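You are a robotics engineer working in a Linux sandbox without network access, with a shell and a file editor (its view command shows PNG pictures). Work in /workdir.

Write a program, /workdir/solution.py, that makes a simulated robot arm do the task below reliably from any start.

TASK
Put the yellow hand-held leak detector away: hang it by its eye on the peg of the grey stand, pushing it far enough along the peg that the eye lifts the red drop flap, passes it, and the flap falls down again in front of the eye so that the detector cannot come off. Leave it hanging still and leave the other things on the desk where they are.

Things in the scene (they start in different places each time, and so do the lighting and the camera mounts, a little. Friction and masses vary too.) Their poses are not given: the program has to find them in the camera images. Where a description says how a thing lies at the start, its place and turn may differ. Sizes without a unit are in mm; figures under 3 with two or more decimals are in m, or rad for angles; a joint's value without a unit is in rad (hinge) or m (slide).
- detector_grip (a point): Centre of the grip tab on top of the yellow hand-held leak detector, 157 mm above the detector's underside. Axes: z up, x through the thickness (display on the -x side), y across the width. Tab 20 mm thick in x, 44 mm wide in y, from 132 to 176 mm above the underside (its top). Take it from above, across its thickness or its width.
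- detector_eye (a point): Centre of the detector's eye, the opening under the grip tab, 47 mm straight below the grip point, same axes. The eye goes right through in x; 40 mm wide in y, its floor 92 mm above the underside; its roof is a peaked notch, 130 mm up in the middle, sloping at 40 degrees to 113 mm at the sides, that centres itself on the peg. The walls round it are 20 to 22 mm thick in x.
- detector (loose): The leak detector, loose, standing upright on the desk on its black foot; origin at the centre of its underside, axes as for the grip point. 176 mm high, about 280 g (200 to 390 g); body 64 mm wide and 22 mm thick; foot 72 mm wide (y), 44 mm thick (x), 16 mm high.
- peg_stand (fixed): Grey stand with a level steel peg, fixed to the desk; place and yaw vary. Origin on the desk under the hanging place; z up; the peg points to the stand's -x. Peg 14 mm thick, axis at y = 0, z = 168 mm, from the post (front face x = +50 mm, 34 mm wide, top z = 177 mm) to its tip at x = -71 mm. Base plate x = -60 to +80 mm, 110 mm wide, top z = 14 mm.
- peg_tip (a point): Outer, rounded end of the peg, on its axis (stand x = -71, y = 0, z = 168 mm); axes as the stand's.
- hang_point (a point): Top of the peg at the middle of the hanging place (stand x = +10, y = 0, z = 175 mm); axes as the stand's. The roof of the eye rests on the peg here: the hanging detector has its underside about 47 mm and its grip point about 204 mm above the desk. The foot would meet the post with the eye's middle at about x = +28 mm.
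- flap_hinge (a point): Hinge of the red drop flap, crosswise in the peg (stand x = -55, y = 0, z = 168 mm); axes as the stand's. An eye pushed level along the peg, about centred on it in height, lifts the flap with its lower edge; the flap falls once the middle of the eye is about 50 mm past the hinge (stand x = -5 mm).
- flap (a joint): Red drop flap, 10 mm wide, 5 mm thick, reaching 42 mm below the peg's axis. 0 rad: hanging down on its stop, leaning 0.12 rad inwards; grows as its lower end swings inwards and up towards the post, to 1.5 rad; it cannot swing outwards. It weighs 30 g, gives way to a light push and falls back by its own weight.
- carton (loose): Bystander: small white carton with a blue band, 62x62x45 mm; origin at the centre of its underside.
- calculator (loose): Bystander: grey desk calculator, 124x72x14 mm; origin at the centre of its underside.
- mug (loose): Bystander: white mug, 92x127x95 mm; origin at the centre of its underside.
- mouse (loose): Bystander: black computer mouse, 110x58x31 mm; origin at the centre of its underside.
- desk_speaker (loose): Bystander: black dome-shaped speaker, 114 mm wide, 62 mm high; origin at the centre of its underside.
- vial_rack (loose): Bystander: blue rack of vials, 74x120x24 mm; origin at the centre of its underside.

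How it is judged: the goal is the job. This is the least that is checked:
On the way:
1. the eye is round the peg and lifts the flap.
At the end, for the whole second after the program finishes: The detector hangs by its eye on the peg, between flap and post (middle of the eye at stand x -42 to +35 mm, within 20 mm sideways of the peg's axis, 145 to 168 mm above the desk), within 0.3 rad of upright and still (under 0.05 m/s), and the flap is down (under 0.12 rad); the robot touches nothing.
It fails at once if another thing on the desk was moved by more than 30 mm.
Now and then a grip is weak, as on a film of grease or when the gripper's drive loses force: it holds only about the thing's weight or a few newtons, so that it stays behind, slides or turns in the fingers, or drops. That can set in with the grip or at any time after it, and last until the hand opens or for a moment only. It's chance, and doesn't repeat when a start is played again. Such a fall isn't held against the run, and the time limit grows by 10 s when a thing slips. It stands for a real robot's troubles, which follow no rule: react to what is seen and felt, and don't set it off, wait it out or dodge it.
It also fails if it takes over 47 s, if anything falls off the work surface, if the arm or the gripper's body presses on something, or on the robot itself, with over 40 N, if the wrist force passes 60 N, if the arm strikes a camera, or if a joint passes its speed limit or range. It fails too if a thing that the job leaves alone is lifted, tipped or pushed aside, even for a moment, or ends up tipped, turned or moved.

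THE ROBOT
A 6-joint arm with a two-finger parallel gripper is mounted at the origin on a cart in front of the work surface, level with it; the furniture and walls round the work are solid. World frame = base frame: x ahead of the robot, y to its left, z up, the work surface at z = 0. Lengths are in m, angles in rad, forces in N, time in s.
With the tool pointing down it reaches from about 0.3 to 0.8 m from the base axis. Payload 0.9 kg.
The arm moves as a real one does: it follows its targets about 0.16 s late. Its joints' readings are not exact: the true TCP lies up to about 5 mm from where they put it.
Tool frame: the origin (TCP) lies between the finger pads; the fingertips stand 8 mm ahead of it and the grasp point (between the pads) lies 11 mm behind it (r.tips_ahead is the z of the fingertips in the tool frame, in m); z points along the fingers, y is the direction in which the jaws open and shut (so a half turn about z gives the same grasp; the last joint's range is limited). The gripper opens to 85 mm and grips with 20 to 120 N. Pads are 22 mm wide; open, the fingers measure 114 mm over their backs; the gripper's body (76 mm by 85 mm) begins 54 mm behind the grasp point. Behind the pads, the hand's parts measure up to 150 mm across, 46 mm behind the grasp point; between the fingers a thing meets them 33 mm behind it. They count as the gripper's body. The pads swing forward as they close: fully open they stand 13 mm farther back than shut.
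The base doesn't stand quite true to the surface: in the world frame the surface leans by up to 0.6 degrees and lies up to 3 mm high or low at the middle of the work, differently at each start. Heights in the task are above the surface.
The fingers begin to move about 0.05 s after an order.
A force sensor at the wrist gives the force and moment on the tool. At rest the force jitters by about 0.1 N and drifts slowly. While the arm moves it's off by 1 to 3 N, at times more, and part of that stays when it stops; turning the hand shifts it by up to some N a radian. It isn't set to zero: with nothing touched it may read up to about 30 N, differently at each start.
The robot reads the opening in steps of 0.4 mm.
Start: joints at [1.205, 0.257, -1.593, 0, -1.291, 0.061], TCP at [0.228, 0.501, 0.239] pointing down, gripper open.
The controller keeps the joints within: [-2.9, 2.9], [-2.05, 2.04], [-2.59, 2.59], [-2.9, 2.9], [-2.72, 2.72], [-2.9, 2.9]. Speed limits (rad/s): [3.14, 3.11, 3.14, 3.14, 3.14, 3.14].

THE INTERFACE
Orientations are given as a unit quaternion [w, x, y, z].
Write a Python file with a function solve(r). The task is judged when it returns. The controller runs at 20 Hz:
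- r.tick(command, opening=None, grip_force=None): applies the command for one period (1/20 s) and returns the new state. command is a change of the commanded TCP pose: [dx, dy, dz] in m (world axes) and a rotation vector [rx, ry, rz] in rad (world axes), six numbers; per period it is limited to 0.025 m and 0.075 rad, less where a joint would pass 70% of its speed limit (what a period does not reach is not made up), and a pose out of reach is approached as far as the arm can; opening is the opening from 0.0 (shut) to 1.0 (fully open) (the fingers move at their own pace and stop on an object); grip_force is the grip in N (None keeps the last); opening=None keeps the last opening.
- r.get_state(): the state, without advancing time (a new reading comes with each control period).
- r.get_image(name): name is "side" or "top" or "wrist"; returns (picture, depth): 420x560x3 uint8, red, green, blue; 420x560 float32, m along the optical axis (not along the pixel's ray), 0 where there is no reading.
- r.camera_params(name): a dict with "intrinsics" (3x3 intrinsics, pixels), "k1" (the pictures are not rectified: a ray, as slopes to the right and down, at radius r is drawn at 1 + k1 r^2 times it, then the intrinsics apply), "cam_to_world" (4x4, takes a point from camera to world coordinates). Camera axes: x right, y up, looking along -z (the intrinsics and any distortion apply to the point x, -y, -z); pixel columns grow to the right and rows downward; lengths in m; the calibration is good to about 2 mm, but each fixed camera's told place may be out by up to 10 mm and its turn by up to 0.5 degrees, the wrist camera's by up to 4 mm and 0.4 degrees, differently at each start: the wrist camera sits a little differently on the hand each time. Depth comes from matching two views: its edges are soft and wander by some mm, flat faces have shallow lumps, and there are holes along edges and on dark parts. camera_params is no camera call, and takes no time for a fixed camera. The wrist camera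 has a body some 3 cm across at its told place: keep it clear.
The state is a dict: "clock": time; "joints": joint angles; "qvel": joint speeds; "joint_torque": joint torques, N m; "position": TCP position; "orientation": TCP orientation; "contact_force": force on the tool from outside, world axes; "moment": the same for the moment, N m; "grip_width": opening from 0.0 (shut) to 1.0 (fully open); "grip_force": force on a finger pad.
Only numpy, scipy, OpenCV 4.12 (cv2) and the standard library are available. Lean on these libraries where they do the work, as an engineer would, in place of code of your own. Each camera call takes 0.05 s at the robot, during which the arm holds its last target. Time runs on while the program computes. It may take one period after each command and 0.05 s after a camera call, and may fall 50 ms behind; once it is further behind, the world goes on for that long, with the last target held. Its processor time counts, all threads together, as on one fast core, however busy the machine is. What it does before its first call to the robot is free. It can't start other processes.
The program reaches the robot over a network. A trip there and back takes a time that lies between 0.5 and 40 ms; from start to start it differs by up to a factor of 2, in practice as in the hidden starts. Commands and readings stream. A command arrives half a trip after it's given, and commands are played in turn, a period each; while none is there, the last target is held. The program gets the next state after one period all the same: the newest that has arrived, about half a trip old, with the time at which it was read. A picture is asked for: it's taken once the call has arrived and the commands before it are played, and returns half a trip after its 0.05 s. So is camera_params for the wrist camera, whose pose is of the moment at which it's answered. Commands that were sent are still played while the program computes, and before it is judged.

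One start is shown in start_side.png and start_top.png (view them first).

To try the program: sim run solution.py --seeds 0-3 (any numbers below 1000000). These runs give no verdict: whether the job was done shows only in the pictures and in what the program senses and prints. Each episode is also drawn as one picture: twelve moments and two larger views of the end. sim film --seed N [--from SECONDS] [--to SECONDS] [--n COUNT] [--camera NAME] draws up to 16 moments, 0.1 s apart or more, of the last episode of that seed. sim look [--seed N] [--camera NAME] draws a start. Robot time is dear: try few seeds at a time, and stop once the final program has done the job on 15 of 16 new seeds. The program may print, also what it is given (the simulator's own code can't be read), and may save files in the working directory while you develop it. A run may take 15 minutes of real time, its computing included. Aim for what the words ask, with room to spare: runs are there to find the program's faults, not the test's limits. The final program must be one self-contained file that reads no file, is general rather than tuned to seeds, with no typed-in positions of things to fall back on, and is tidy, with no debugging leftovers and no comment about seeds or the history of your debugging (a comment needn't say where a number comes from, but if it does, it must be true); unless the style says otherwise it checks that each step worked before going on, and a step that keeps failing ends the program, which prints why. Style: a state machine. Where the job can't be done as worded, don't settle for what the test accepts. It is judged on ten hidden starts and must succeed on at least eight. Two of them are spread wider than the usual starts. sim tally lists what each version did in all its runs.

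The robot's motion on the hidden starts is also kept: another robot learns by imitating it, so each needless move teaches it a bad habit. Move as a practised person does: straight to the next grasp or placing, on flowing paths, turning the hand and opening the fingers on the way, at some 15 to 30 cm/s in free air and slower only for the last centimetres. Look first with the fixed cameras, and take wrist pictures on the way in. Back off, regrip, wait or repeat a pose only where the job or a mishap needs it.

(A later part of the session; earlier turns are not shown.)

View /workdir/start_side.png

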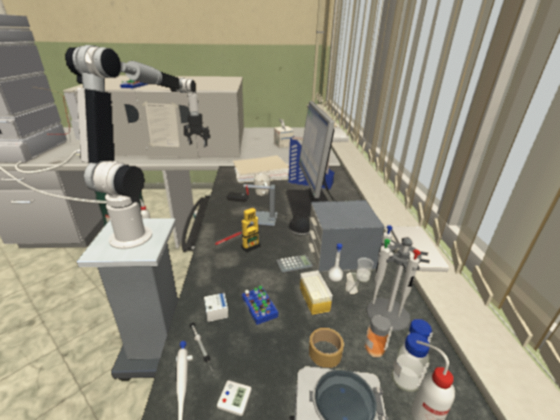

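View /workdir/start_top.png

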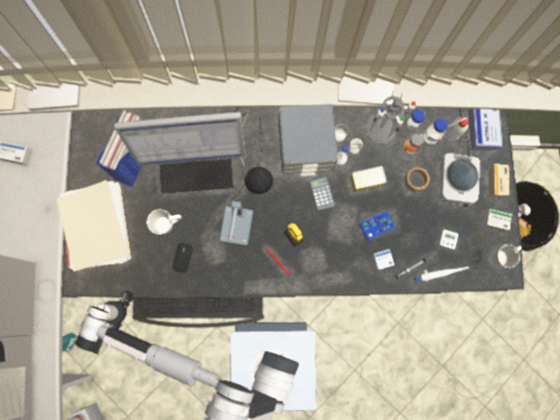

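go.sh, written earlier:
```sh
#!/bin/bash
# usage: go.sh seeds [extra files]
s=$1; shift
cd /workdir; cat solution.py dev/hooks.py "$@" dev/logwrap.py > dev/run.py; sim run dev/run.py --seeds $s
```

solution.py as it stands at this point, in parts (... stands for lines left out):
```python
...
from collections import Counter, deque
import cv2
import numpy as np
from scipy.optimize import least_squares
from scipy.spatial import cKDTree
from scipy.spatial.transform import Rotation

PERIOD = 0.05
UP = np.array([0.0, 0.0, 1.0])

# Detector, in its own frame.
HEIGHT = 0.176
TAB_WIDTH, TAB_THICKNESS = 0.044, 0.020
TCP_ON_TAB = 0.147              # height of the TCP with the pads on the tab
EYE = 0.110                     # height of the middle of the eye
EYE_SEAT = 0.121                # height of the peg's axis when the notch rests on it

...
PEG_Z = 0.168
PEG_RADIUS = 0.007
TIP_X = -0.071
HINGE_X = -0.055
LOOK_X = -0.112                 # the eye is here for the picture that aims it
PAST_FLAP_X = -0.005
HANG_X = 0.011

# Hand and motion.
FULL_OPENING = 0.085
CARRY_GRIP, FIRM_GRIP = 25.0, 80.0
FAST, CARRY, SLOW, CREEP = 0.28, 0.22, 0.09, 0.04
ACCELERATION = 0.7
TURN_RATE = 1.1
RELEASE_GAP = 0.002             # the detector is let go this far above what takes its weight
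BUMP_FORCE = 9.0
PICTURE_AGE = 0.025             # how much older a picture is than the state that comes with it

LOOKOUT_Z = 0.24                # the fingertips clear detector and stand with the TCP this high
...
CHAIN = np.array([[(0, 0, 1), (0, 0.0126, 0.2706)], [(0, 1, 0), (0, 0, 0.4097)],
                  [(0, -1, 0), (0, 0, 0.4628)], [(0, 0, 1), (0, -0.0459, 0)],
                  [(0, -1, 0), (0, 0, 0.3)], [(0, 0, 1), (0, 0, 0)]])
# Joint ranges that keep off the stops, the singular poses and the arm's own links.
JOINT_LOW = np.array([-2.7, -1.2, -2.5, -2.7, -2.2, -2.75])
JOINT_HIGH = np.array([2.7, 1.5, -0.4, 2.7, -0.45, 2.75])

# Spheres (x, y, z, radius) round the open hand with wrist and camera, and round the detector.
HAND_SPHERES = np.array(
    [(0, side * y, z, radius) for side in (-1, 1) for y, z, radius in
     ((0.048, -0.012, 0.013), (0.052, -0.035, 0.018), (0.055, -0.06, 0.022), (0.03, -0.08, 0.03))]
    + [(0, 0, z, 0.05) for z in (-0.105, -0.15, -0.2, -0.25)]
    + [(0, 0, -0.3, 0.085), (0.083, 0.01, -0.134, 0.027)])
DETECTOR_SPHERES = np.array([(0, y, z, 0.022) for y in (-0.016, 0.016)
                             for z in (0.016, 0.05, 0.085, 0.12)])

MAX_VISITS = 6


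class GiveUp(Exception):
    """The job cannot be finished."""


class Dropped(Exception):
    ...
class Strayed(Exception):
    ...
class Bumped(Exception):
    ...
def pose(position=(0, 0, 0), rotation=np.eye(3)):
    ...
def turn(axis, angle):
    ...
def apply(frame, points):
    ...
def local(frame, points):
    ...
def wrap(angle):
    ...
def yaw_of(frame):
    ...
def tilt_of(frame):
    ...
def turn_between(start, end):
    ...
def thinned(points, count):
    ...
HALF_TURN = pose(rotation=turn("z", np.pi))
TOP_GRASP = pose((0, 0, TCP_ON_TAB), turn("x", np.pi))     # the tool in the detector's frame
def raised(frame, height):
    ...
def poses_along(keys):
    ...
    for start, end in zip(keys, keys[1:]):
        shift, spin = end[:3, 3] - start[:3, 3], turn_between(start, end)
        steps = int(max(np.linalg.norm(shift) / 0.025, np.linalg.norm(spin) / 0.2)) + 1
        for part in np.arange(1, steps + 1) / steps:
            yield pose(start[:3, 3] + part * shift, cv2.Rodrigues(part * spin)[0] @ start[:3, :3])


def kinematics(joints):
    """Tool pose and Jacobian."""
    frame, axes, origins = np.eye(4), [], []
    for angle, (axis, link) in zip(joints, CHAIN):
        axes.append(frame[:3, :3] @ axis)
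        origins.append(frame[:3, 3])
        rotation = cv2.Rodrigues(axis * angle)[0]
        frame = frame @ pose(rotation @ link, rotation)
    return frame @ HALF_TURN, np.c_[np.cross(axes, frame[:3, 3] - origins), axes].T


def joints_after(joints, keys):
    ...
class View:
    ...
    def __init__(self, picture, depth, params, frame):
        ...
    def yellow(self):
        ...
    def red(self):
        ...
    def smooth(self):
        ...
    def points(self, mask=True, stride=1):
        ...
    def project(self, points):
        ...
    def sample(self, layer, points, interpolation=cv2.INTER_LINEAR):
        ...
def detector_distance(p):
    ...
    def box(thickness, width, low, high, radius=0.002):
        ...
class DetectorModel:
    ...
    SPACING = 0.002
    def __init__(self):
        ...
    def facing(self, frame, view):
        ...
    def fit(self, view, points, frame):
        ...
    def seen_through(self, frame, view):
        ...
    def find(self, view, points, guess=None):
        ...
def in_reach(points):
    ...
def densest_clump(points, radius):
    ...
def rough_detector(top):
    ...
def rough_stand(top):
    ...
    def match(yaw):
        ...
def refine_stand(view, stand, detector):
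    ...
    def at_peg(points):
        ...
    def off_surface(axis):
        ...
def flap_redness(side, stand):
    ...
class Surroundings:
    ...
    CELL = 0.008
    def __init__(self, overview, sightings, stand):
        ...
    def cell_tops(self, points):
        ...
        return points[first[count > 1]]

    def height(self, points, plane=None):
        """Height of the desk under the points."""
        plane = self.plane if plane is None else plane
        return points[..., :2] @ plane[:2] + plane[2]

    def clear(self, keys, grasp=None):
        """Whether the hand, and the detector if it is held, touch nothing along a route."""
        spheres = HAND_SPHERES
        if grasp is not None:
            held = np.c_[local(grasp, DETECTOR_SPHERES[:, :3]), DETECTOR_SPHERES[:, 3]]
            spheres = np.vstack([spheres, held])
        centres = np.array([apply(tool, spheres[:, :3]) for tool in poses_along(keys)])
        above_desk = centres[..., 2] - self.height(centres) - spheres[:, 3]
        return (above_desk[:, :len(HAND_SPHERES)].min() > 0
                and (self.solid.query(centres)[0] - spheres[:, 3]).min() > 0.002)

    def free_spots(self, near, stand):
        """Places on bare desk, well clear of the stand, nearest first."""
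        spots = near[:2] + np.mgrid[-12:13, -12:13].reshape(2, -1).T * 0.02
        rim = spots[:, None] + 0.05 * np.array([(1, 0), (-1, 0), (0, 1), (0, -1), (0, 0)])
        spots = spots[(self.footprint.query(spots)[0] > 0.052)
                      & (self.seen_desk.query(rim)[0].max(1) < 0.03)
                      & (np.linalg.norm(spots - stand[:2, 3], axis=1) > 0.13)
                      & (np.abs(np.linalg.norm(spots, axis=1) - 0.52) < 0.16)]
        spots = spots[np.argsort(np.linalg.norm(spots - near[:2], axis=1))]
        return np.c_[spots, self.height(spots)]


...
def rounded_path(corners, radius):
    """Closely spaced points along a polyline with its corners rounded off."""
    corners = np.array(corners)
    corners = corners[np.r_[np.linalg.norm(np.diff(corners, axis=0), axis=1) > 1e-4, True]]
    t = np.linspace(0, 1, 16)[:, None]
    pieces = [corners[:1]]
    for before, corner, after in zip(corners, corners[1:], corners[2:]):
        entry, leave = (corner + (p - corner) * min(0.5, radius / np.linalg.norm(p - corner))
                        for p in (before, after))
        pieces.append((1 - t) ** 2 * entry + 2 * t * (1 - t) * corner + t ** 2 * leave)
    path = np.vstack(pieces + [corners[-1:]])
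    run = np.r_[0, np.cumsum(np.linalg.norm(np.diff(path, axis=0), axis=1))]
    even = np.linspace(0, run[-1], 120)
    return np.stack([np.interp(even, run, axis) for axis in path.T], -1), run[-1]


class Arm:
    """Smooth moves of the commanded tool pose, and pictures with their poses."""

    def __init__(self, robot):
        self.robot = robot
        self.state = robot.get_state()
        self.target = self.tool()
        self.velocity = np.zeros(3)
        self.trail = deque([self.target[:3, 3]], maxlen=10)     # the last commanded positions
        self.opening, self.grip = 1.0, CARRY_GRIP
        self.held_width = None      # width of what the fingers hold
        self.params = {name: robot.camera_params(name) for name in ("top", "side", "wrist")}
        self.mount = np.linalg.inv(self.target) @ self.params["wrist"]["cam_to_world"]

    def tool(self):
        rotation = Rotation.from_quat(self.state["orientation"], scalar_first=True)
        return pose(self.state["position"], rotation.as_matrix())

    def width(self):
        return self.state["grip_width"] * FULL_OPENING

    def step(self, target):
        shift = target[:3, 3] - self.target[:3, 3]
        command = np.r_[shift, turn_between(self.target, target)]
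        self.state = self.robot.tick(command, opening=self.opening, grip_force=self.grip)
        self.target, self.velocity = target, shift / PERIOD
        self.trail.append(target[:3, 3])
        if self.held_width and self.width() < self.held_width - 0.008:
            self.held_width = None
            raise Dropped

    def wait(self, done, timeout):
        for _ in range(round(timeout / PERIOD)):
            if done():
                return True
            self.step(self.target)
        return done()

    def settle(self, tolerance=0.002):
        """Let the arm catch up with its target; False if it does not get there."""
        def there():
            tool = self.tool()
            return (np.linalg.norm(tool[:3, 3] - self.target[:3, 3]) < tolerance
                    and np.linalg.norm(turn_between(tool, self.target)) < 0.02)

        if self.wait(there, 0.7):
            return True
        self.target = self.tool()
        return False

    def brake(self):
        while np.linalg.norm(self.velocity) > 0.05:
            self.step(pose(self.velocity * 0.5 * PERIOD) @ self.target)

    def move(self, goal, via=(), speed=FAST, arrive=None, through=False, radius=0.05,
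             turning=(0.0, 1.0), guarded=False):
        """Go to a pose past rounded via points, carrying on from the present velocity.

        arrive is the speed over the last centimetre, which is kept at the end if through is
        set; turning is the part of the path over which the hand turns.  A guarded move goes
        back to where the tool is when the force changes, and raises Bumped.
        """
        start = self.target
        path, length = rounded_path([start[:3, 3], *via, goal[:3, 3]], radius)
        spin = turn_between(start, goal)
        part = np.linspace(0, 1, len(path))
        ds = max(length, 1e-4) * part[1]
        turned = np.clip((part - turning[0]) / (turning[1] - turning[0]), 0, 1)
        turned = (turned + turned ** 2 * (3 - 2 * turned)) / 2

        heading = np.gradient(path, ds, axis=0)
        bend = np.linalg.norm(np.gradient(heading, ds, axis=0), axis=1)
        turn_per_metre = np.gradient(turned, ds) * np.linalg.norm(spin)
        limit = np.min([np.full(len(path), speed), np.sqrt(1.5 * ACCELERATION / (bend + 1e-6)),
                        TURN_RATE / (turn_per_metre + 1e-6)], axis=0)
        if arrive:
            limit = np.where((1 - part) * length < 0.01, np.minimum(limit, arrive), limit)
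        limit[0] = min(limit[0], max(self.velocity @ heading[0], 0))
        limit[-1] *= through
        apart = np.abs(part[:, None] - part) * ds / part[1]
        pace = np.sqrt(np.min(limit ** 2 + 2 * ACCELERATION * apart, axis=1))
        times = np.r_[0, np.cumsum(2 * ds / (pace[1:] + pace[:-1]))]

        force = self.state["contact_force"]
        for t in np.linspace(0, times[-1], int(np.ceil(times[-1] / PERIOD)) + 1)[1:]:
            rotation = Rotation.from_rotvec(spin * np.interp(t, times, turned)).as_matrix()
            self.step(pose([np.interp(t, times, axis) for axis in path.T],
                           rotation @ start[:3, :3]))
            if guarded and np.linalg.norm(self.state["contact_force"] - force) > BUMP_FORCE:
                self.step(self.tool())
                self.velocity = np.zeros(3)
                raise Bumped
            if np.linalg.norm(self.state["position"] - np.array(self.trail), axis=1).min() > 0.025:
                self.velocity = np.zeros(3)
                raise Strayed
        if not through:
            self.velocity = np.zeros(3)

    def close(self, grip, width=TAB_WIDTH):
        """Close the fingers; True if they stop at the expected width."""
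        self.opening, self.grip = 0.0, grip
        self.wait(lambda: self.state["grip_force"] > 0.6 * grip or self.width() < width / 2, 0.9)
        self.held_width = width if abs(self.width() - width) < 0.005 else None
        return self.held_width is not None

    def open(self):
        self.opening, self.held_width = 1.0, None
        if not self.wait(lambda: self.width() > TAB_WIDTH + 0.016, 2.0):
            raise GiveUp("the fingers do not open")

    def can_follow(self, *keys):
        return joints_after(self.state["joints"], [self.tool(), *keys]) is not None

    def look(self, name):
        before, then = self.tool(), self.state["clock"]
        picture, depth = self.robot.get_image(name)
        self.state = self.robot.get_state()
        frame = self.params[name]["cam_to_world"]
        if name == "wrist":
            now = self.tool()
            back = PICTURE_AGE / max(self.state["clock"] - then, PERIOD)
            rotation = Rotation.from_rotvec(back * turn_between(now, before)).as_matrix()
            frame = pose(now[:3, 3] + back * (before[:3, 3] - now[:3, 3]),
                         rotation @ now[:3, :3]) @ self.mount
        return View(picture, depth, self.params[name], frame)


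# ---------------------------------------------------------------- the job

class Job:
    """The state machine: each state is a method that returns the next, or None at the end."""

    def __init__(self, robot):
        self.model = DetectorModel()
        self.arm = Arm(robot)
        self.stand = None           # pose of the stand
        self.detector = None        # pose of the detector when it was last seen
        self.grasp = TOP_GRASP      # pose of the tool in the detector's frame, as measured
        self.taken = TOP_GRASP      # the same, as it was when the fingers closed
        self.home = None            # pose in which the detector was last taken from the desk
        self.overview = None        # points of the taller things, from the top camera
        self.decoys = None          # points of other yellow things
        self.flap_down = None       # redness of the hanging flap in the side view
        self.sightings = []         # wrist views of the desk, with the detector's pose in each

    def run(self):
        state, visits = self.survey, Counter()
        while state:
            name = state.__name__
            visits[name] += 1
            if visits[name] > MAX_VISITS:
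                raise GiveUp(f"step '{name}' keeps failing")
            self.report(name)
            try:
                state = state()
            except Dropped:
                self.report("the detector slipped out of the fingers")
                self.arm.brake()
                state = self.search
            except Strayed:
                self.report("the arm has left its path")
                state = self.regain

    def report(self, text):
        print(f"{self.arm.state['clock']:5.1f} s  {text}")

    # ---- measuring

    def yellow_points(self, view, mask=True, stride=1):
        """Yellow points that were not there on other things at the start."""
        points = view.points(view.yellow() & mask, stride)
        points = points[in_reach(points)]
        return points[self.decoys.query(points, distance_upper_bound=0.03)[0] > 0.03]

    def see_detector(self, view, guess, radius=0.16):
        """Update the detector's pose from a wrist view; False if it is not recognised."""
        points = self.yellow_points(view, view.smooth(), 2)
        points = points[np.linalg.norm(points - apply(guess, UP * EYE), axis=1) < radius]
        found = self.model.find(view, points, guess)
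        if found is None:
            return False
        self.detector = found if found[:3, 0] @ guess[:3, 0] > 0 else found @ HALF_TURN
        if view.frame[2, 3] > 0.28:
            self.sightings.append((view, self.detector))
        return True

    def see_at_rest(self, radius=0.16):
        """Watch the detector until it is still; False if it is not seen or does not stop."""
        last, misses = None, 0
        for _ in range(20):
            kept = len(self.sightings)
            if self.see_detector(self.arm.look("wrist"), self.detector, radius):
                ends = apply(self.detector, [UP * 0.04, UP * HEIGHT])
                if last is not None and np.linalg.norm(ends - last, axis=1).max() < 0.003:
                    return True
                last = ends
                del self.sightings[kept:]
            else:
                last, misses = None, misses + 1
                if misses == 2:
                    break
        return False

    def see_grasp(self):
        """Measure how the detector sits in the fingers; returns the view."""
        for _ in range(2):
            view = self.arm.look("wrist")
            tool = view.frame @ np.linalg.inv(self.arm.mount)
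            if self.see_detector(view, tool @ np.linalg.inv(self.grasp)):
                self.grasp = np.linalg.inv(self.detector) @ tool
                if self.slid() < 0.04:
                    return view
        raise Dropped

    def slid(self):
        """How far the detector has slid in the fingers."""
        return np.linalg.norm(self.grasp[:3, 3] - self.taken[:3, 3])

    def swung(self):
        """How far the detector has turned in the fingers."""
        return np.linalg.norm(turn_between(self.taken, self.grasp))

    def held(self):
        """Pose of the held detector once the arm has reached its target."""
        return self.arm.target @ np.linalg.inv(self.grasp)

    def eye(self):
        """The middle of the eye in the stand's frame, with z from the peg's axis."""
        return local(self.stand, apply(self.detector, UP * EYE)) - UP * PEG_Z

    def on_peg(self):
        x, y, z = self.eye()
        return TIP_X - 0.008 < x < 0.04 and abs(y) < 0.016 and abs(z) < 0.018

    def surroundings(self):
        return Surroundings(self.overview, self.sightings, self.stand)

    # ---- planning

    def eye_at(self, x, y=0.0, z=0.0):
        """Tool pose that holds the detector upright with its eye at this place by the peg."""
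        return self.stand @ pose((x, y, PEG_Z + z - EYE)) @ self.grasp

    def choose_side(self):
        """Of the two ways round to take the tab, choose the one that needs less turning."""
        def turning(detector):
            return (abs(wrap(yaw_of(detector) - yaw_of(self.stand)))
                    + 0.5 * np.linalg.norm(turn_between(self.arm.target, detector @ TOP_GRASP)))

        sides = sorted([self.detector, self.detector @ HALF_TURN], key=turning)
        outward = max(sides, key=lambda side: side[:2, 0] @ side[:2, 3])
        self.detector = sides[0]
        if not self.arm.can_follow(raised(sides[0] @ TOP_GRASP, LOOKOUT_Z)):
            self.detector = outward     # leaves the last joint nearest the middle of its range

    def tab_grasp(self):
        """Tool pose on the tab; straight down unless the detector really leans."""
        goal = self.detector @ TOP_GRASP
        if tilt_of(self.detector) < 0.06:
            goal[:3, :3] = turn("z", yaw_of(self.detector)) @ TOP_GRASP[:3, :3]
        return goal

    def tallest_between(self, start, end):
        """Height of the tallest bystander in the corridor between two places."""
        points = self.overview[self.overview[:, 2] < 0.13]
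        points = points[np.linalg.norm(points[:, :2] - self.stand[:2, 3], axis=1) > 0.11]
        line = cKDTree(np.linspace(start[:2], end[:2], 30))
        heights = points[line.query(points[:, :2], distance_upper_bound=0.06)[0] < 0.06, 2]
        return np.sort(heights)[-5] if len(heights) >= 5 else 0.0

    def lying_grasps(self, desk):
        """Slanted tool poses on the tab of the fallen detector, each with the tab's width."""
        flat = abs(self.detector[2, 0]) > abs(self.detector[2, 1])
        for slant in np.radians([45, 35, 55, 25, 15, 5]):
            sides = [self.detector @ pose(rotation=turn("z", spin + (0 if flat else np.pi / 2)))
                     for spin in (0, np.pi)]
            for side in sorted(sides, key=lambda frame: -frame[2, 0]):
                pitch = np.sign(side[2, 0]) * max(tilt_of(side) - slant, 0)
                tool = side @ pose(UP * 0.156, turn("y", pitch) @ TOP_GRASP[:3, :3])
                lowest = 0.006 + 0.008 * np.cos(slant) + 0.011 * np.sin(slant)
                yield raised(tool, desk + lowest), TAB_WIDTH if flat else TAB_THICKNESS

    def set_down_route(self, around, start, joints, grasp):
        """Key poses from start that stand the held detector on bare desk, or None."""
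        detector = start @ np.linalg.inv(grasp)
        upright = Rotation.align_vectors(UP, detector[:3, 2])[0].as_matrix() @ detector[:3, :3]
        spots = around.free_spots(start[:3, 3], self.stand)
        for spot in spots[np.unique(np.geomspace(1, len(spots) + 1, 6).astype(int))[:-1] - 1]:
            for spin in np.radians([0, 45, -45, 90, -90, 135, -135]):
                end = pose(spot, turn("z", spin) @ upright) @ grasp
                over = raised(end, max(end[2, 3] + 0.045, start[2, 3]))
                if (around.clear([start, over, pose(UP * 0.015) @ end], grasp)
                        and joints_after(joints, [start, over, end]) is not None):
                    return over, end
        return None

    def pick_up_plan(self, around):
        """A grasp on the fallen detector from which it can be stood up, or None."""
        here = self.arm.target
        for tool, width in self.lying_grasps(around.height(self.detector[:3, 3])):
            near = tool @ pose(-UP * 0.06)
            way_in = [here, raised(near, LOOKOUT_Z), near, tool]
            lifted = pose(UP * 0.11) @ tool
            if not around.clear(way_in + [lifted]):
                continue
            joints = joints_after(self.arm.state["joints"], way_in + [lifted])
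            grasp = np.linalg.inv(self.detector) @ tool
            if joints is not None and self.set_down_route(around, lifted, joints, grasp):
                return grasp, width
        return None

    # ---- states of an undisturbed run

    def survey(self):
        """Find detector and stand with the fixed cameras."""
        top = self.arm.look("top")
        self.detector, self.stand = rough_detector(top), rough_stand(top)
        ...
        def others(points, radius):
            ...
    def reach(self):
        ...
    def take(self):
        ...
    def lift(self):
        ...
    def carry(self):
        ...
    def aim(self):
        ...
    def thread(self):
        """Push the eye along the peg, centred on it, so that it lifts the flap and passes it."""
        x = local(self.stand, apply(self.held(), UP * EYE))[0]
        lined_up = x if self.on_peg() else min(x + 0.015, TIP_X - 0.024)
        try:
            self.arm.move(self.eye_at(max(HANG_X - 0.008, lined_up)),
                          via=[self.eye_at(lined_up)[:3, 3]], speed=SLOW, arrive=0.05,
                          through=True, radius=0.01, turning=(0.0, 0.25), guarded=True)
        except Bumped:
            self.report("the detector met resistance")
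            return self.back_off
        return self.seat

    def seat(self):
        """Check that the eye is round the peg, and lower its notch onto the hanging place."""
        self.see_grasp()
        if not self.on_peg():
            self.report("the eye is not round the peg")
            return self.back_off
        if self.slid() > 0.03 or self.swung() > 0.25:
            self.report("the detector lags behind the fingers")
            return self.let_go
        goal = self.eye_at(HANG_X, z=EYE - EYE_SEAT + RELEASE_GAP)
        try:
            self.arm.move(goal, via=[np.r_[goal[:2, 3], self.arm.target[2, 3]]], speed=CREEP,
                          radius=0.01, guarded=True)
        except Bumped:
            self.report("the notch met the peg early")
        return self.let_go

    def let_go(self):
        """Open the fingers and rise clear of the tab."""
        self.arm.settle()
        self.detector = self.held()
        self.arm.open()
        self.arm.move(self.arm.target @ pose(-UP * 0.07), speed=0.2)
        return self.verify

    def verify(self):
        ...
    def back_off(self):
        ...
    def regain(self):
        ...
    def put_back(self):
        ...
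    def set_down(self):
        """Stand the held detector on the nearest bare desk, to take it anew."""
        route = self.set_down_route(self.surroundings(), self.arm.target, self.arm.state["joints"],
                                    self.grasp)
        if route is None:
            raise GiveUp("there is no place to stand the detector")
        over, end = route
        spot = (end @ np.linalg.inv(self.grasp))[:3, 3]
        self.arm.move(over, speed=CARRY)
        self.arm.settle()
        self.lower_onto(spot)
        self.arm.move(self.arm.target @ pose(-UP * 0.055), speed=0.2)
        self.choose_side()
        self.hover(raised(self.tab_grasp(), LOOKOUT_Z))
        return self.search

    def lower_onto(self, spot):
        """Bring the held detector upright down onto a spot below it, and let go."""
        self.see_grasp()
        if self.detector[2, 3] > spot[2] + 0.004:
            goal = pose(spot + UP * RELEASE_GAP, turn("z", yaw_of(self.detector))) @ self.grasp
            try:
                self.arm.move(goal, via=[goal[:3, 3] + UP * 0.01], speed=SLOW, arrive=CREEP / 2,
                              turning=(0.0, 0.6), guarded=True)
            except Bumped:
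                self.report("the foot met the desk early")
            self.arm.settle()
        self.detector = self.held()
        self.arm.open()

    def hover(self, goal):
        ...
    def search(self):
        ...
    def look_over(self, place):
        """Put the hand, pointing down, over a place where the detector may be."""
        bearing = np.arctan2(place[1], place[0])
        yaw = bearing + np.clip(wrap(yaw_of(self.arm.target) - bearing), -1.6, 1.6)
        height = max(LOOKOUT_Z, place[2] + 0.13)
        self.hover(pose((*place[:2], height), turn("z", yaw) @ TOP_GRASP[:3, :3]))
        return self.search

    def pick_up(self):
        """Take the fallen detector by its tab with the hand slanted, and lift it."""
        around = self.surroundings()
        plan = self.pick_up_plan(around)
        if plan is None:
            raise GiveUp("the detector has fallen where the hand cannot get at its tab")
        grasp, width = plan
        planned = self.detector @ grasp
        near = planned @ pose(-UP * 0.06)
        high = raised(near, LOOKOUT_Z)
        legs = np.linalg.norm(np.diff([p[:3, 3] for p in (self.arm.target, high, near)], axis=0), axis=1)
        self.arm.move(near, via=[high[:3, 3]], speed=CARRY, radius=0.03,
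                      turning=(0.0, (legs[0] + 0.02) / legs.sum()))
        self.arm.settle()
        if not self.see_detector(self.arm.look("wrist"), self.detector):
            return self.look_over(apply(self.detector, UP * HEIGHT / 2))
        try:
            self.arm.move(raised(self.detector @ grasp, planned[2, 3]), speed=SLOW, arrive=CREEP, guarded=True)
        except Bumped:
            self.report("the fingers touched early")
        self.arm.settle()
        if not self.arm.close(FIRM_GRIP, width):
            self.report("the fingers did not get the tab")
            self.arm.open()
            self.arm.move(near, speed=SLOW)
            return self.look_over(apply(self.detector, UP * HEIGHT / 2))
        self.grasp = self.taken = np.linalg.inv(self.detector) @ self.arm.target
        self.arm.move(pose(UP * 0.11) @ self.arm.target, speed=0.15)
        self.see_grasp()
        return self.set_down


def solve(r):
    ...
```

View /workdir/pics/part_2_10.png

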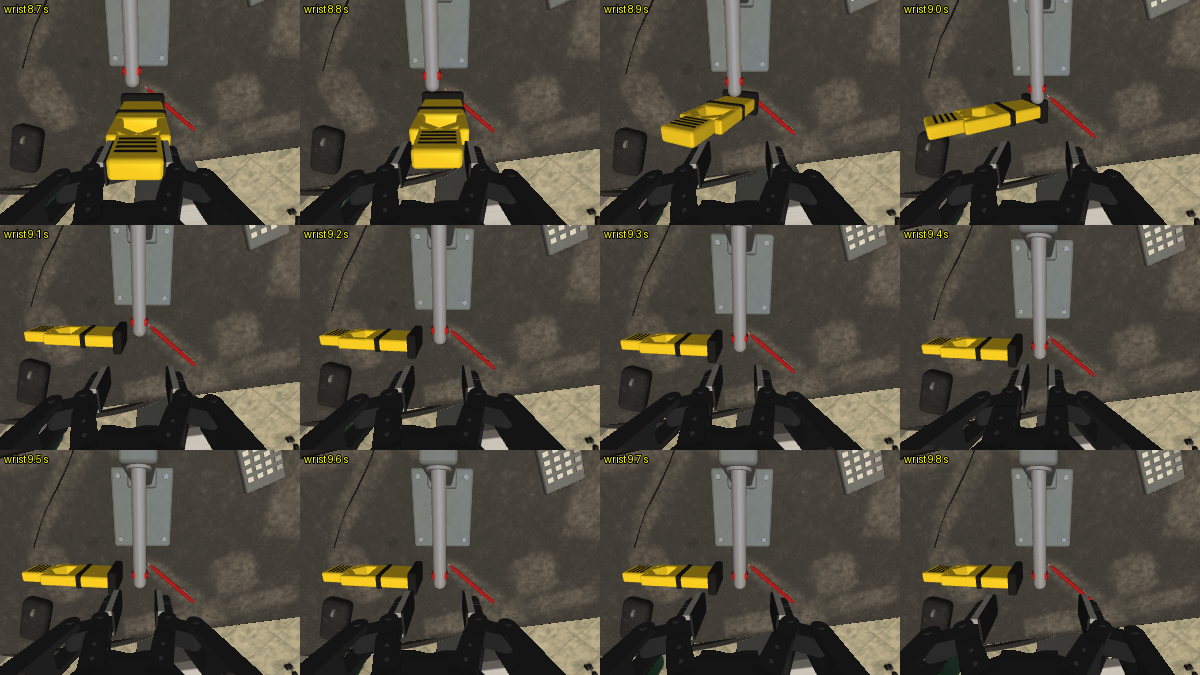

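```bash
cd /workdir/dev; cat > replay.py <<'E'
import sys,pickle;sys.path.insert(0,'/workdir')
import solution as S
from solution import *
def job_at(name,upto=None):
    """job whose knowledge is rebuilt from a log's pictures"""
    d=pickle.load(open('/workdir/dev/logs/%s.pkl'%name,'rb'));P={n:p for n,p,_ in d['params']}
    class R:
        st=d['params'][0][2];cur=None
        def get_state(s):return s.st
        def camera_params(s,n):return P[n]
        def get_image(s,n):
            i=next(x for x in it if x[0]==n);s.st=i[3];return i[1]
    imgs=[i for i in d['imgs'] if upto is None or i[3]['clock']<=upto]
    it=iter(imgs);r=R();j=Job(r);j.survey()
    for k,i in enumerate([i for i in imgs if i[0]=='wrist']):
        j.arm.state=i[2];old=j.detector;v=j.arm.look('wrist');j.see_detector(v,j.detector,.5)
        if k==0:j.stand=pose(j.detector[:3,3]-old[:3,3])@j.stand
    j.arm.target=j.arm.tool();return j
if __name__=='__main__':
    j=job_at(sys.argv[1],float(sys.argv[2]));a=j.surroundings();print(a.plane,j.detector.round(2))
    for tool,w in j.lying_grasps(a.height(j.detector[:3,3])):
        near=tool@pose(-UP*.06);way=[j.arm.target,raised(near,LOOKOUT_Z),near,tool,pose(UP*.11)@tool]
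        c=np.array([apply(t,HAND_SPHERES[:,:3]) for t in poses_along(way)]);dd,ii=a.solid.query(c);dd-=HAND_SPHERES[:,3]
        k=np.unravel_index(dd.argmin(),dd.shape);q=joints_after(j.arm.state['joints'],way)
        print('slant %.0f'%np.degrees(np.pi-tilt_of(tool)),a.clear(way),'%.3f'%dd.min(),k[1],a.solid.data[ii[k]].round(3),None if q is None else q.round(1),q is not None and j.set_down_route(a,way[-1],q,np.linalg.inv(j.detector)@tool) is not None)
    I=np.zeros((500,800,3),np.uint8)
    def put(p,c):
        for x in p:cv2.circle(I,(int((.8-x[1])*500),int((1.1-x[0])*500)),1,c,-1)
    put(a.seen_desk.data,(60,60,60));put(a.footprint.data,(0,0,255));put(a.free_spots(j.detector[:3,3],j.stand),(0,255,0));put(apply(j.detector,j.model.surface[::20]),(0,255,255))
    cv2.imwrite('o0.png',cv2.resize(I,None,fx=2,fy=2))
E
python replay.py 23665267440 12
```

View /workdir/dev/o0.png

```text
[ 0.00365375 -0.00600711 -0.00802352] [[ 0.97  0.    0.24  0.47]
 [-0.23 -0.04  0.97  0.27]
 [ 0.01 -1.   -0.04  0.03]
 [ 0.    0.    0.    1.  ]]
slant 45 False -0.013 1 [0.564 0.438 0.05 ] None False
slant 45 False -0.017 13 [0.545 0.579 0.053] None False
slant 35 False -0.015 1 [0.56  0.43  0.052] None False
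slant 35 False -0.015 5 [0.56  0.43  0.052] None False
slant 55 False -0.011 1 [0.564 0.438 0.038] None False
slant 55 False -0.024 13 [0.56  0.609 0.057] None False
slant 25 False -0.013 1 [0.56  0.43  0.052] [ 0.8  0.9 -1.  -0.2 -1.7  2.7] True
slant 25 False -0.013 5 [0.56  0.43  0.052] [ 0.8  0.9 -1.  -0.2 -1.7 -0.5] True
slant 15 False -0.013 2 [0.564 0.42  0.086] [ 0.8  0.8 -1.1 -0.1 -1.5  2.7] False
slant 15 False -0.013 6 [0.564 0.42  0.086] [ 0.8  0.8 -1.1 -0.1 -1.5 -0.5] True
slant 5 False -0.018 2 [0.561 0.418 0.086] [ 0.8  0.6 -1.3 -0.1 -1.3  2.6] False
slant 5 False -0.018 6 [0.561 0.418 0.086] [ 0.8  0.6 -1.3 -0.1 -1.3 -0.5] True
```

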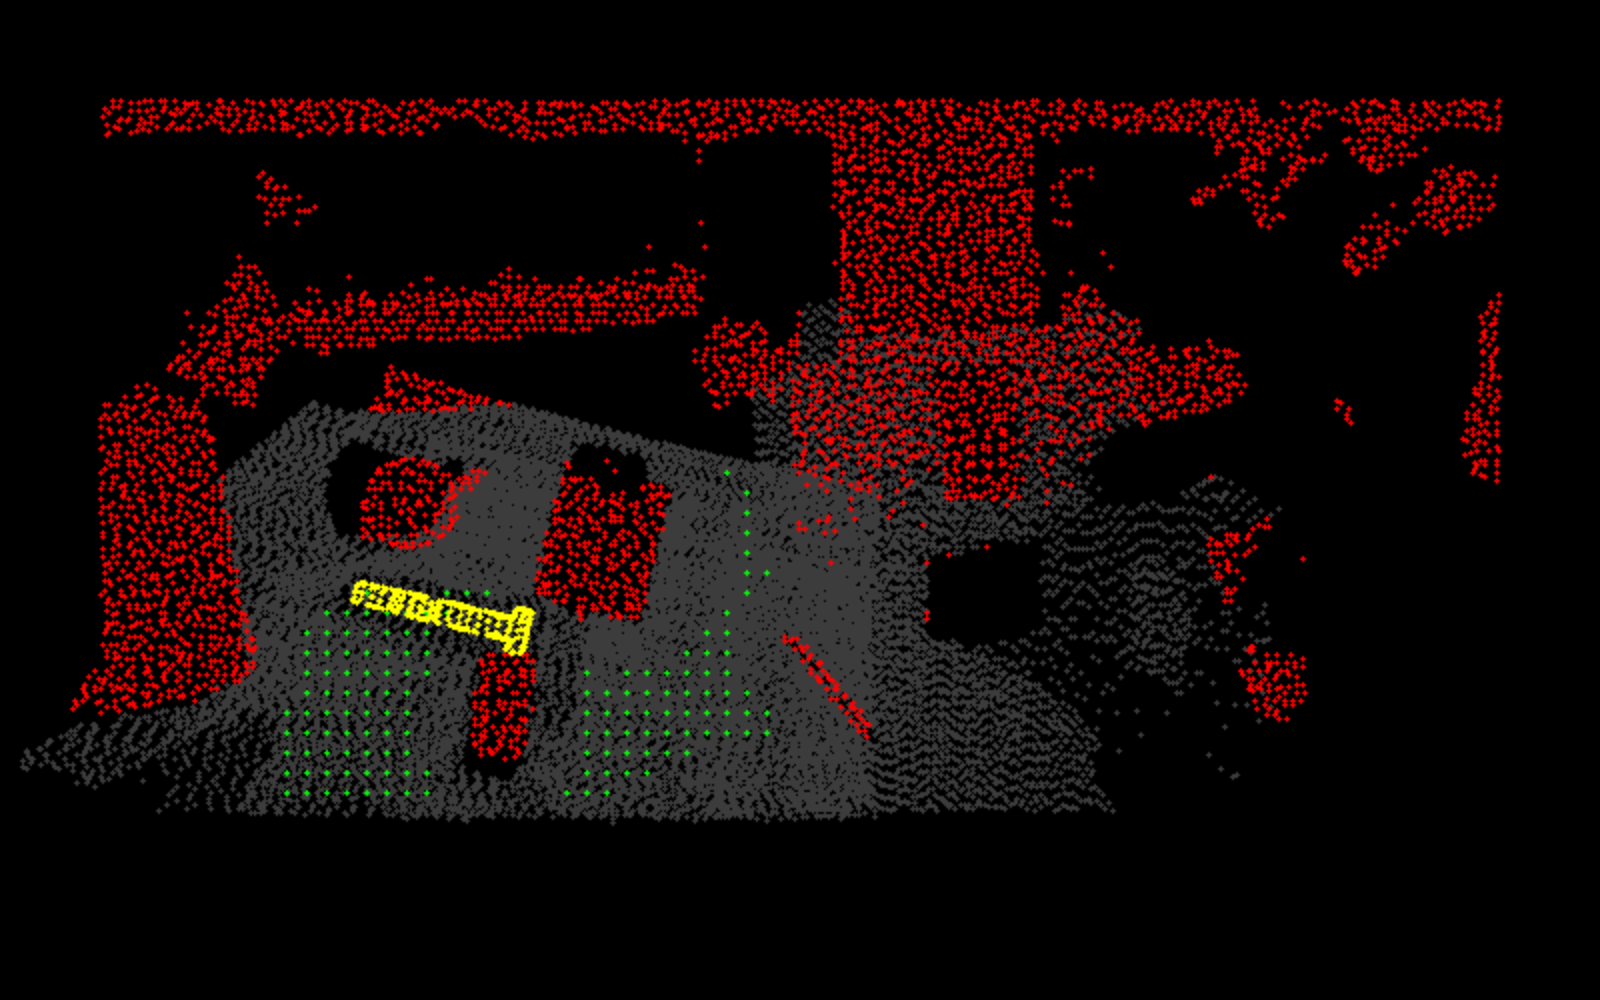

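```bash
cd /workdir; python - <<'E'
exec(open('dev/ed.py').read())
between('# Spheres (x, y','MAX_VISITS','''# Spheres (x, y, z, radius) round the detector.
DETECTOR_SPHERES = np.array([(0, y, z, 0.022) for y in (-0.016, 0.016)
                             for z in (0.016, 0.05, 0.085, 0.12)])

''')
rep('''def kinematics(joints):''','''def hand_spheres(gap):
    """Spheres (x, y, z, radius) round fingers, hand, wrist and camera at a given finger gap."""
    finger = [(gap / 2 + 0.006, -0.012, 0.013), (gap / 2 + 0.010, -0.035, 0.018),
              (gap / 7 + 0.043, -0.06, 0.022), (0.03, -0.08, 0.03)]
    return np.array([(0, side * y, z, radius) for side in (-1, 1) for y, z, radius in finger]
                    + [(0, 0, z, 0.05) for z in (-0.105, -0.15, -0.2, -0.25)]
                    + [(0, 0, -0.3, 0.085), (0.083, 0.01, -0.134, 0.027)])


def kinematics(joints):''')
rep('''    def clear(self, keys, grasp=None):''','''    def clear(self, keys, gap, grasp=None):''')
rep('spheres = HAND_SPHERES\n','spheres = hand = hand_spheres(gap)\n')
rep('len(HAND_SPHERES)','len(hand)')
rep('rim = spots[:, None] + 0.05 *','rim = spots[:, None] + 0.07 *')
rep('.max(1) < 0.03)','.max(1) < 0.025)')
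rep('''FULL_OPENING = 0.085
''','''FULL_OPENING = 0.085
NARROW_PLAY = 0.022             # how much wider than the tab the fingers open among clutter
''')
rep('''UP = np.array([0.0, 0.0, 1.0])
''','''UP = np.array([0.0, 0.0, 1.0])
LEVEL, ANY_WAY = np.array([1.0, 1.0, 0.0]), np.ones(3)      # force components for a guard to watch
''')
rep('guarded=False):','guard=None):')
rep('back to where the tool is when the force changes, and raises Bumped.','back to where the tool is when the watched force components change, and raises Bumped.')
rep('''            if guarded and np.linalg.norm(self.state["contact_force"] - force) > BUMP_FORCE:''','''            change = self.state["contact_force"] - force
            if guard is not None and np.linalg.norm(guard * change) > BUMP_FORCE:''')
rep('turning=(0.0, 0.25), guarded=True','turning=(0.0, 0.25), guard=LEVEL')
s=s.replace('guarded=True','guard=ANY_WAY')
between('        sides = sorted([self.detector','    def tab_grasp','''        sides = sorted([self.detector, self.detector @ HALF_TURN], key=turning)
        for side in sides:
            if self.arm.can_follow(raised(side @ TOP_GRASP, LOOKOUT_Z)):
                self.detector = side
                return
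        raise GiveUp("the detector is out of the arm's reach")

''')
between('    def set_down_route','    # ---- states of an','''    def set_down_route(self, around, start, joints, grasp):
        """Key poses from start that stand the held detector on bare desk, or None."""
        detector = start @ np.linalg.inv(grasp)
        upright = Rotation.align_vectors(UP, detector[:3, 2])[0].as_matrix() @ detector[:3, :3]
        spots = around.free_spots(start[:3, 3], self.stand)
        for spot in [spots[rank] for rank in (0, 4, 15, 40, 80) if rank < len(spots)]:
            for spin in np.radians([0, 45, -45, 90, -90, 135, -135]):
                end = pose(spot, turn("z", spin) @ upright) @ grasp
                over = raised(end, max(end[2, 3] + 0.045, start[2, 3]))
                away = end @ pose(-UP * 0.055)
                if (around.clear([start, over, pose(UP * 0.015) @ end], TAB_WIDTH, grasp)
                        and around.clear([over, end, away], FULL_OPENING)
                        and joints_after(joints, [start, over, end, away]) is not None):
                    return over, spot
        return None

    def pick_up_plan(self, around):
        """A tool pose on the fallen detector from which it can be stood up, and the tab's width."""
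        for tool, width in self.lying_grasps(around.height(self.detector[:3, 3])):
            near, lifted = tool @ pose(-UP * 0.06), pose(UP * 0.11) @ tool
            route = [self.arm.target, raised(near, LOOKOUT_Z), near, tool, lifted]
            if around.clear(route, width + NARROW_PLAY):
                joints = joints_after(self.arm.state["joints"], route)
                grasp = np.linalg.inv(self.detector) @ tool
                if joints is not None and self.set_down_route(around, lifted, joints, grasp):
                    return tool, width
        raise GiveUp("the detector has fallen where the hand cannot get at its tab")

''')
rep('''        over, end = route
        spot = (end @ np.linalg.inv(self.grasp))[:3, 3]
''','''        over, spot = route
''')
between('        bearing = np.arctan2(place[1]','    def pick_up(','''        position = (*place[:2], max(LOOKOUT_Z, place[2] + 0.13))
        yaws = np.arctan2(place[1], place[0]) + np.linspace(-2, 2, 17)
        goals = [pose(position, turn("z", yaw) @ TOP_GRASP[:3, :3]) for yaw in yaws]
        goals.sort(key=lambda goal: np.linalg.norm(turn_between(self.arm.target, goal)))
        for goal in goals:
            if self.arm.can_follow(raised(self.arm.target, position[2]), goal):
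                self.hover(goal)
                return self.search
        raise GiveUp("the detector is out of the arm's reach")

''')
between('        around = self.surroundings()\n        plan','        near = planned','''        planned, width = self.pick_up_plan(self.surroundings())
        grasp = np.linalg.inv(self.detector) @ planned
        self.arm.opening = (width + NARROW_PLAY) / FULL_OPENING
''')
rep('''            self.arm.open()
            self.arm.move(near, speed=SLOW)''','''            self.arm.open(width + NARROW_PLAY)
            self.arm.move(near, speed=SLOW)''')
between('    def open(self)','    def can_follow','''    def open(self, gap=FULL_OPENING):
        """Open the fingers, and wait until they are clear of the tab."""
        self.opening, self.held_width = gap / FULL_OPENING, None
        if not self.wait(lambda: self.width() > min(gap - 0.004, TAB_WIDTH + 0.016), 2.0):
            raise GiveUp("the fingers do not open")

''')
save()
E
cd dev; sed -i 's/^    for tool,w in/    for tool,w in/; s/near=tool@pose/HAND_SPHERES=hand_spheres(w+NARROW_PLAY);near=tool@pose/; s/a.clear(way)/a.clear(way,w+NARROW_PLAY)/' replay.py; python replay.py 23665267440 12
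cat > f4.py <<'E'
_rs2=refine_stand;_n=[0]
def refine_stand(v,s,d):
    o=_rs2(v,s,d);_n[0]+=1
    return o@pose((0,.025,0)) if _n[0]==1 else o
RELEASE_GAP=-0.005
E
echo "_force('carry',int(_rng.integers(8,22)),2,.55)" > f5.py
cd ..; dev/go.sh 12 dev/f4.py;  dev/go.sh 13-14 dev/drop.py dev/f5.py; echo "_force('thread',10,8)" > dev/f2.py; dev/go.sh 8 dev/drop.py dev/f2.py
```

```text
[ 0.00365375 -0.00600711 -0.00802352] [[ 0.97  0.    0.24  0.47]
 [-0.23 -0.04  0.97  0.27]
 [ 0.01 -1.   -0.04  0.03]
 [ 0.    0.    0.    1.  ]]
slant 45 False 0.001 2 [0.564 0.438 0.05 ] None False
slant 45 False -0.017 13 [0.545 0.579 0.053] None False
slant 35 False 0.001 2 [0.567 0.433 0.057] None False
slant 35 False 0.001 6 [0.567 0.433 0.057] None False
slant 55 True 0.003 2 [0.564 0.438 0.05 ] None False
slant 55 False -0.024 13 [0.56  0.609 0.057] None False
slant 25 False -0.002 2 [0.564 0.42  0.074] [ 0.8  0.9 -1.  -0.2 -1.7  2.7] True
slant 25 False -0.002 6 [0.564 0.42  0.074] [ 0.8  0.9 -1.  -0.2 -1.7 -0.5] True
slant 15 False -0.008 2 [0.561 0.418 0.086] [ 0.8  0.8 -1.1 -0.1 -1.5  2.7] False
slant 15 False -0.008 6 [0.561 0.418 0.086] [ 0.8  0.8 -1.1 -0.1 -1.5 -0.5] True
slant 5 False -0.012 2 [0.561 0.418 0.086] [ 0.8  0.6 -1.3 -0.1 -1.3  2.6] False
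slant 5 False -0.012 6 [0.561 0.418 0.086] [ 0.8  0.6 -1.3 -0.1 -1.3 -0.5] True
seed 12: ran (16.54 s, 0.22 s of it while the program computed)
  peaks (forces smoothed over 0.04 s; joint_speed as a share of its limit): {'wrist_N': 24.65, 'joint_speed': 0.47}
  printed:
      0.0 s  survey
          flap 16.9
      0.3 s  reach
          see True q 1.0 nfit 1 tab [ 0.4355 -0.3572  0.1499] yaw 1.565 tilt 0.011 eye [  29.5 -557.7  -55. ]
      4.1 s  take
      5.4 s  lift
          see True q 0.99 nfit 1 tab [ 0.435  -0.3552  0.1784] yaw 1.564 tilt 0.005 eye [  25.2 -542.7  -29.5]
          grasp [-1.1  0.2 -0.7] [ 0.007 -0.008  0.001]
      5.9 s  carry
      9.0 s  aim
          see True q 0.99 nfit 1 tab [0.372  0.2043 0.2114] yaw -0.152 tilt 0.010 eye [-124.8   -0.2    3.4]
          grasp [-1.2 -0.3 -0.6] [ 0.019 -0.009 -0.003]
          stand [0.497  0.1898 0.0017] -0.133 tip shift [ 1.1  3.7 -1.2] dyaw 0.024
      9.1 s  thread
      9.9 s  the detector met resistance
      9.9 s  back_off
          see True q 1.0 nfit 1 tab [0.417  0.227  0.2075] yaw -0.145 tilt 0.163 eye [-90.3   2.    1.3]
          grasp [ 3.   0.8 -0.4] [ 0.001 -0.169  0.012]
     10.9 s  aim
          see True q 0.99 nfit 1 tab [0.3873 0.2316 0.208 ] yaw -0.138 tilt 0.161 eye [-120.2    2.3    1.8]
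          grasp [ 3.1  0.2 -0.4] [ 0.007 -0.168  0.007]
          stand [0.4944 0.1904 0.0019] -0.129 tip shift [ -2.7 -25.1   0.2] dyaw 0.004
     11.0 s  thread
     12.7 s  seat
          see True q 1.0 nfit 1 tab [0.4919 0.1902 0.2074] yaw -0.131 tilt 0.010 eye [-2.4 -0.1  0.5]
          grasp [ 3.1  1.3 -0.4] [-0.002 -0.17   0.01 ]
     13.4 s  let_go
     15.0 s  verify
          flap 17.1
          see True q 0.99 nfit 1 tab [0.5071 0.1882 0.1977] yaw -0.130 tilt 0.015 eye [13.1 -1.  -9.3]
          see True q 0.99 nfit 1 tab [0.5073 0.189  0.1971] yaw -0.135 tilt 0.021 eye [13.4 -0.5 -9.9]
     15.2 s  done: the detector hangs at x = 13 mm and the flap is down
    LOG /workdir/dev/logs/23783396342.pkl
seed 12 drawn, picture: /workdir/pics/film_23_12.png
1 run
seed 13: ran (28.78 s, 0.52 s of it while the program computed)
  peaks (forces smoothed over 0.04 s; joint_speed as a share of its limit): {'wrist_N': 9.05, 'joint_speed': 0.49}
  printed:
      0.0 s  survey
          flap 23.0
      0.3 s  reach
          see True q 0.98 nfit 1 tab [ 0.4296 -0.1411  0.1461] yaw 0.130 tilt 0.013 eye [ -95.5 -321.   -58.9]
      3.4 s  take
      4.8 s  lift
          see True q 0.99 nfit 1 tab [ 0.4285 -0.1429  0.1765] yaw 0.131 tilt 0.018 eye [ -78.3 -309.8  -27.5]
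          grasp [ 0.8  2.6 -2.2] [-0.015 -0.003 -0.001]
      5.3 s  carry
          FORCED carry 21 2
      6.6 s  the detector slipped out of the fingers
      6.8 s  search
          see True q 0.99 nfit 14 tab [0.3862 0.2424 0.0345] yaw 0.022 tilt 1.604 eye [-137.7   35.3 -131.3]
          see True q 0.99 nfit 1 tab [0.3863 0.2415 0.0347] yaw 0.023 tilt 1.603 eye [-137.5   34.4 -131.2]
      8.7 s  search
          see True q 0.98 nfit 1 tab [0.3862 0.242  0.0348] yaw 0.020 tilt 1.604 eye [-137.7   34.9 -131.1]
          see True q 0.98 nfit 1 tab [0.3857 0.2423 0.0347] yaw 0.026 tilt 1.602 eye [-138.    35.1 -131.2]
      8.9 s  pick_up
          see True q 0.92 nfit 1 tab [0.3831 0.2462 0.0331] yaw -0.021 tilt 1.602 eye [-142.5   38.8 -132.8]
          see True q 0.95 nfit 1 tab [0.3814 0.2471 0.1361] yaw -0.017 tilt 1.591 eye [-144.1   39.7  -30.2]
          grasp [ 1.5 -0.7 -0.5] [-0.01   0.004  0.021]
     14.1 s  set_down
          see True q 0.98 nfit 1 tab [0.3632 0.2352 0.1969] yaw 0.019 tilt 0.014 eye [-162.7   63.3   -7.1]
          grasp [ 2.  -0.6 -0.5] [-0.001  0.009  0.022]
     20.9 s  search
          see True q 0.98 nfit 1 tab [0.3679 0.2345 0.1505] yaw 0.038 tilt 0.019 eye [-158.2   62.6  -53.6]
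          see True q 0.99 nfit 1 tab [0.3678 0.2346 0.1504] yaw 0.037 tilt 0.004 eye [-158.5   63.3  -53.7]
     21.1 s  take
     22.4 s  lift
          see True q 0.99 nfit 1 tab [0.367 0.232 0.178] yaw 0.033 tilt 0.006 eye [-159.2   60.6  -26.1]
          grasp [0.3 2.2 0.9] [ 0.001 -0.004  0.004]
     23.0 s  carry
     23.8 s  aim
          see True q 0.98 nfit 1 tab [0.4021 0.1696 0.2054] yaw -0.054 tilt 0.019 eye [-120.8    1.     1.3]
          grasp [0.4 2.1 0.9] [-0.018 -0.006  0.005]
          stand [0.529  0.1599 0.0025] -0.075 tip shift [ 6.5 -1.1  3.4] dyaw -0.023
     23.9 s  thread
     25.4 s  seat
          see True q 0.99 nfit 1 tab [0.5264 0.16   0.2077] yaw -0.071 tilt 0.011 eye [-2.7 -0.5  0.3]
          grasp [0.3 2.4 1. ] [-0.007 -0.009  0.001]
     26.0 s  let_go
     27.2 s  verify
          flap 24.0
          see True q 0.99 nfit 1 tab [0.5406 0.159  0.1969] yaw -0.057 tilt 0.007 eye [ 11.3  -0.1 -10.6]
          see True q 1.0 nfit 1 tab [0.5406 0.1585 0.1964] yaw -0.062 tilt 0.008 eye [ 11.5  -0.4 -11.1]
     27.5 s  done: the detector hangs at x = 11 mm and the flap is down
    LOG /workdir/dev/logs/23813712958.pkl
seed 14: ran (10.76 s, 0.53 s of it while the program computed)
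  peaks (forces smoothed over 0.04 s; joint_speed as a share of its limit): {'wrist_N': 8.61, 'joint_speed': 0.45}
  printed:
      0.0 s  survey
          flap 25.0
      0.3 s  reach
          see True q 0.98 nfit 1 tab [ 0.5011 -0.21    0.1449] yaw 1.682 tilt 0.001 eye [-185.5 -335.1  -60.1]
      3.6 s  take
      5.0 s  lift
          see True q 1.0 nfit 1 tab [ 0.5013 -0.2089  0.1751] yaw 1.677 tilt 0.004 eye [-194.4 -309.3  -27.8]
          grasp [-0.5  0.9 -1.9] [ 0.    -0.005  0.005]
      5.5 s  carry
          FORCED carry 17 2
      6.6 s  the detector slipped out of the fingers
      6.7 s  search
          see True q 0.94 nfit 14 tab [0.2896 0.0232 0.01  ] yaw 1.993 tilt 1.657 eye [-313.7  -58.6 -152.7]
          see True q 0.96 nfit 1 tab [0.29   0.0222 0.0102] yaw 1.959 tilt 1.658 eye [-313.5  -59.6 -152.5]
      9.1 s  search
          see True q 0.93 nfit 1 tab [0.2924 0.024  0.0104] yaw 2.297 tilt 1.658 eye [-311.2  -58.8 -152.3]
          see True q 0.93 nfit 1 tab [0.2917 0.0246 0.0105] yaw 2.159 tilt 1.656 eye [-311.5  -58.  -152.2]
      9.2 s  pick_up
      9.2 s  giving up: the detector has fallen where the hand cannot get at its tab
    LOG /workdir/dev/logs/23798256444.pkl
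seed 13 drawn, picture: /workdir/pics/film_25_13.png
seed 14 drawn, picture: /workdir/pics/film_25_14.png
2 run
seed 8: ran (13.67 s, 0.53 s of it while the program computed)
  peaks (forces smoothed over 0.04 s; joint_speed as a share of its limit): {'wrist_N': 3.79, 'joint_speed': 0.36}
  printed:
      0.0 s  survey
          flap 16.4
      0.2 s  reach
          see True q 0.98 nfit 1 tab [ 0.6299 -0.2582  0.1456] yaw 1.464 tilt 0.024 eye [ -85.9 -448.   -59.4]
      4.0 s  take
      5.3 s  lift
          see True q 0.99 nfit 1 tab [ 0.6289 -0.2569  0.1733] yaw 1.459 tilt 0.003 eye [ -96.8 -440.8  -30.3]
          grasp [-0.6 -0.5 -0.3] [ 0.005 -0.006  0.005]
      5.9 s  carry
      8.4 s  aim
          see True q 1.0 nfit 1 tab [0.4695 0.1553 0.2055] yaw 0.321 tilt 0.007 eye [-120.7    0.6    1.9]
          grasp [-0.6 -1.1 -0.4] [ 0.004 -0.004 -0.001]
          stand [ 0.579   0.201  -0.0007] 0.297 tip shift [-2.7 11.3  0.7] dyaw -0.017
      8.4 s  thread
          FORCED thread 10 8
      9.5 s  the detector slipped out of the fingers
      9.6 s  search
          see True q 0.73 nfit 14 tab [0.4605 0.1144 0.0206] yaw 1.262 tilt 1.446 eye [-165.8  -72.8 -151.3]
          see True q 0.95 nfit 14 tab [0.4086 0.0245 0.0107] yaw 1.063 tilt 1.661 eye [-189.5  -92.  -153.3]
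          see True q 0.96 nfit 1 tab [0.4075 0.0257 0.011 ] yaw 0.987 tilt 1.659 eye [-189.8  -90.8 -153.1]
     12.1 s  search
          see True q 0.95 nfit 1 tab [0.4096 0.0251 0.0119] yaw 1.033 tilt 1.646 eye [-187.9  -92.1 -152.6]
          see True q 0.94 nfit 1 tab [0.4104 0.0242 0.0117] yaw 1.074 tilt 1.649 eye [-187.5  -93.  -152.8]
     12.2 s  pick_up
     12.2 s  giving up: the detector has fallen where the hand cannot get at its tab
    LOG /workdir/dev/logs/23829563177.pkl
seed 8 drawn, picture: /workdir/pics/film_26_8.png
1 run
```

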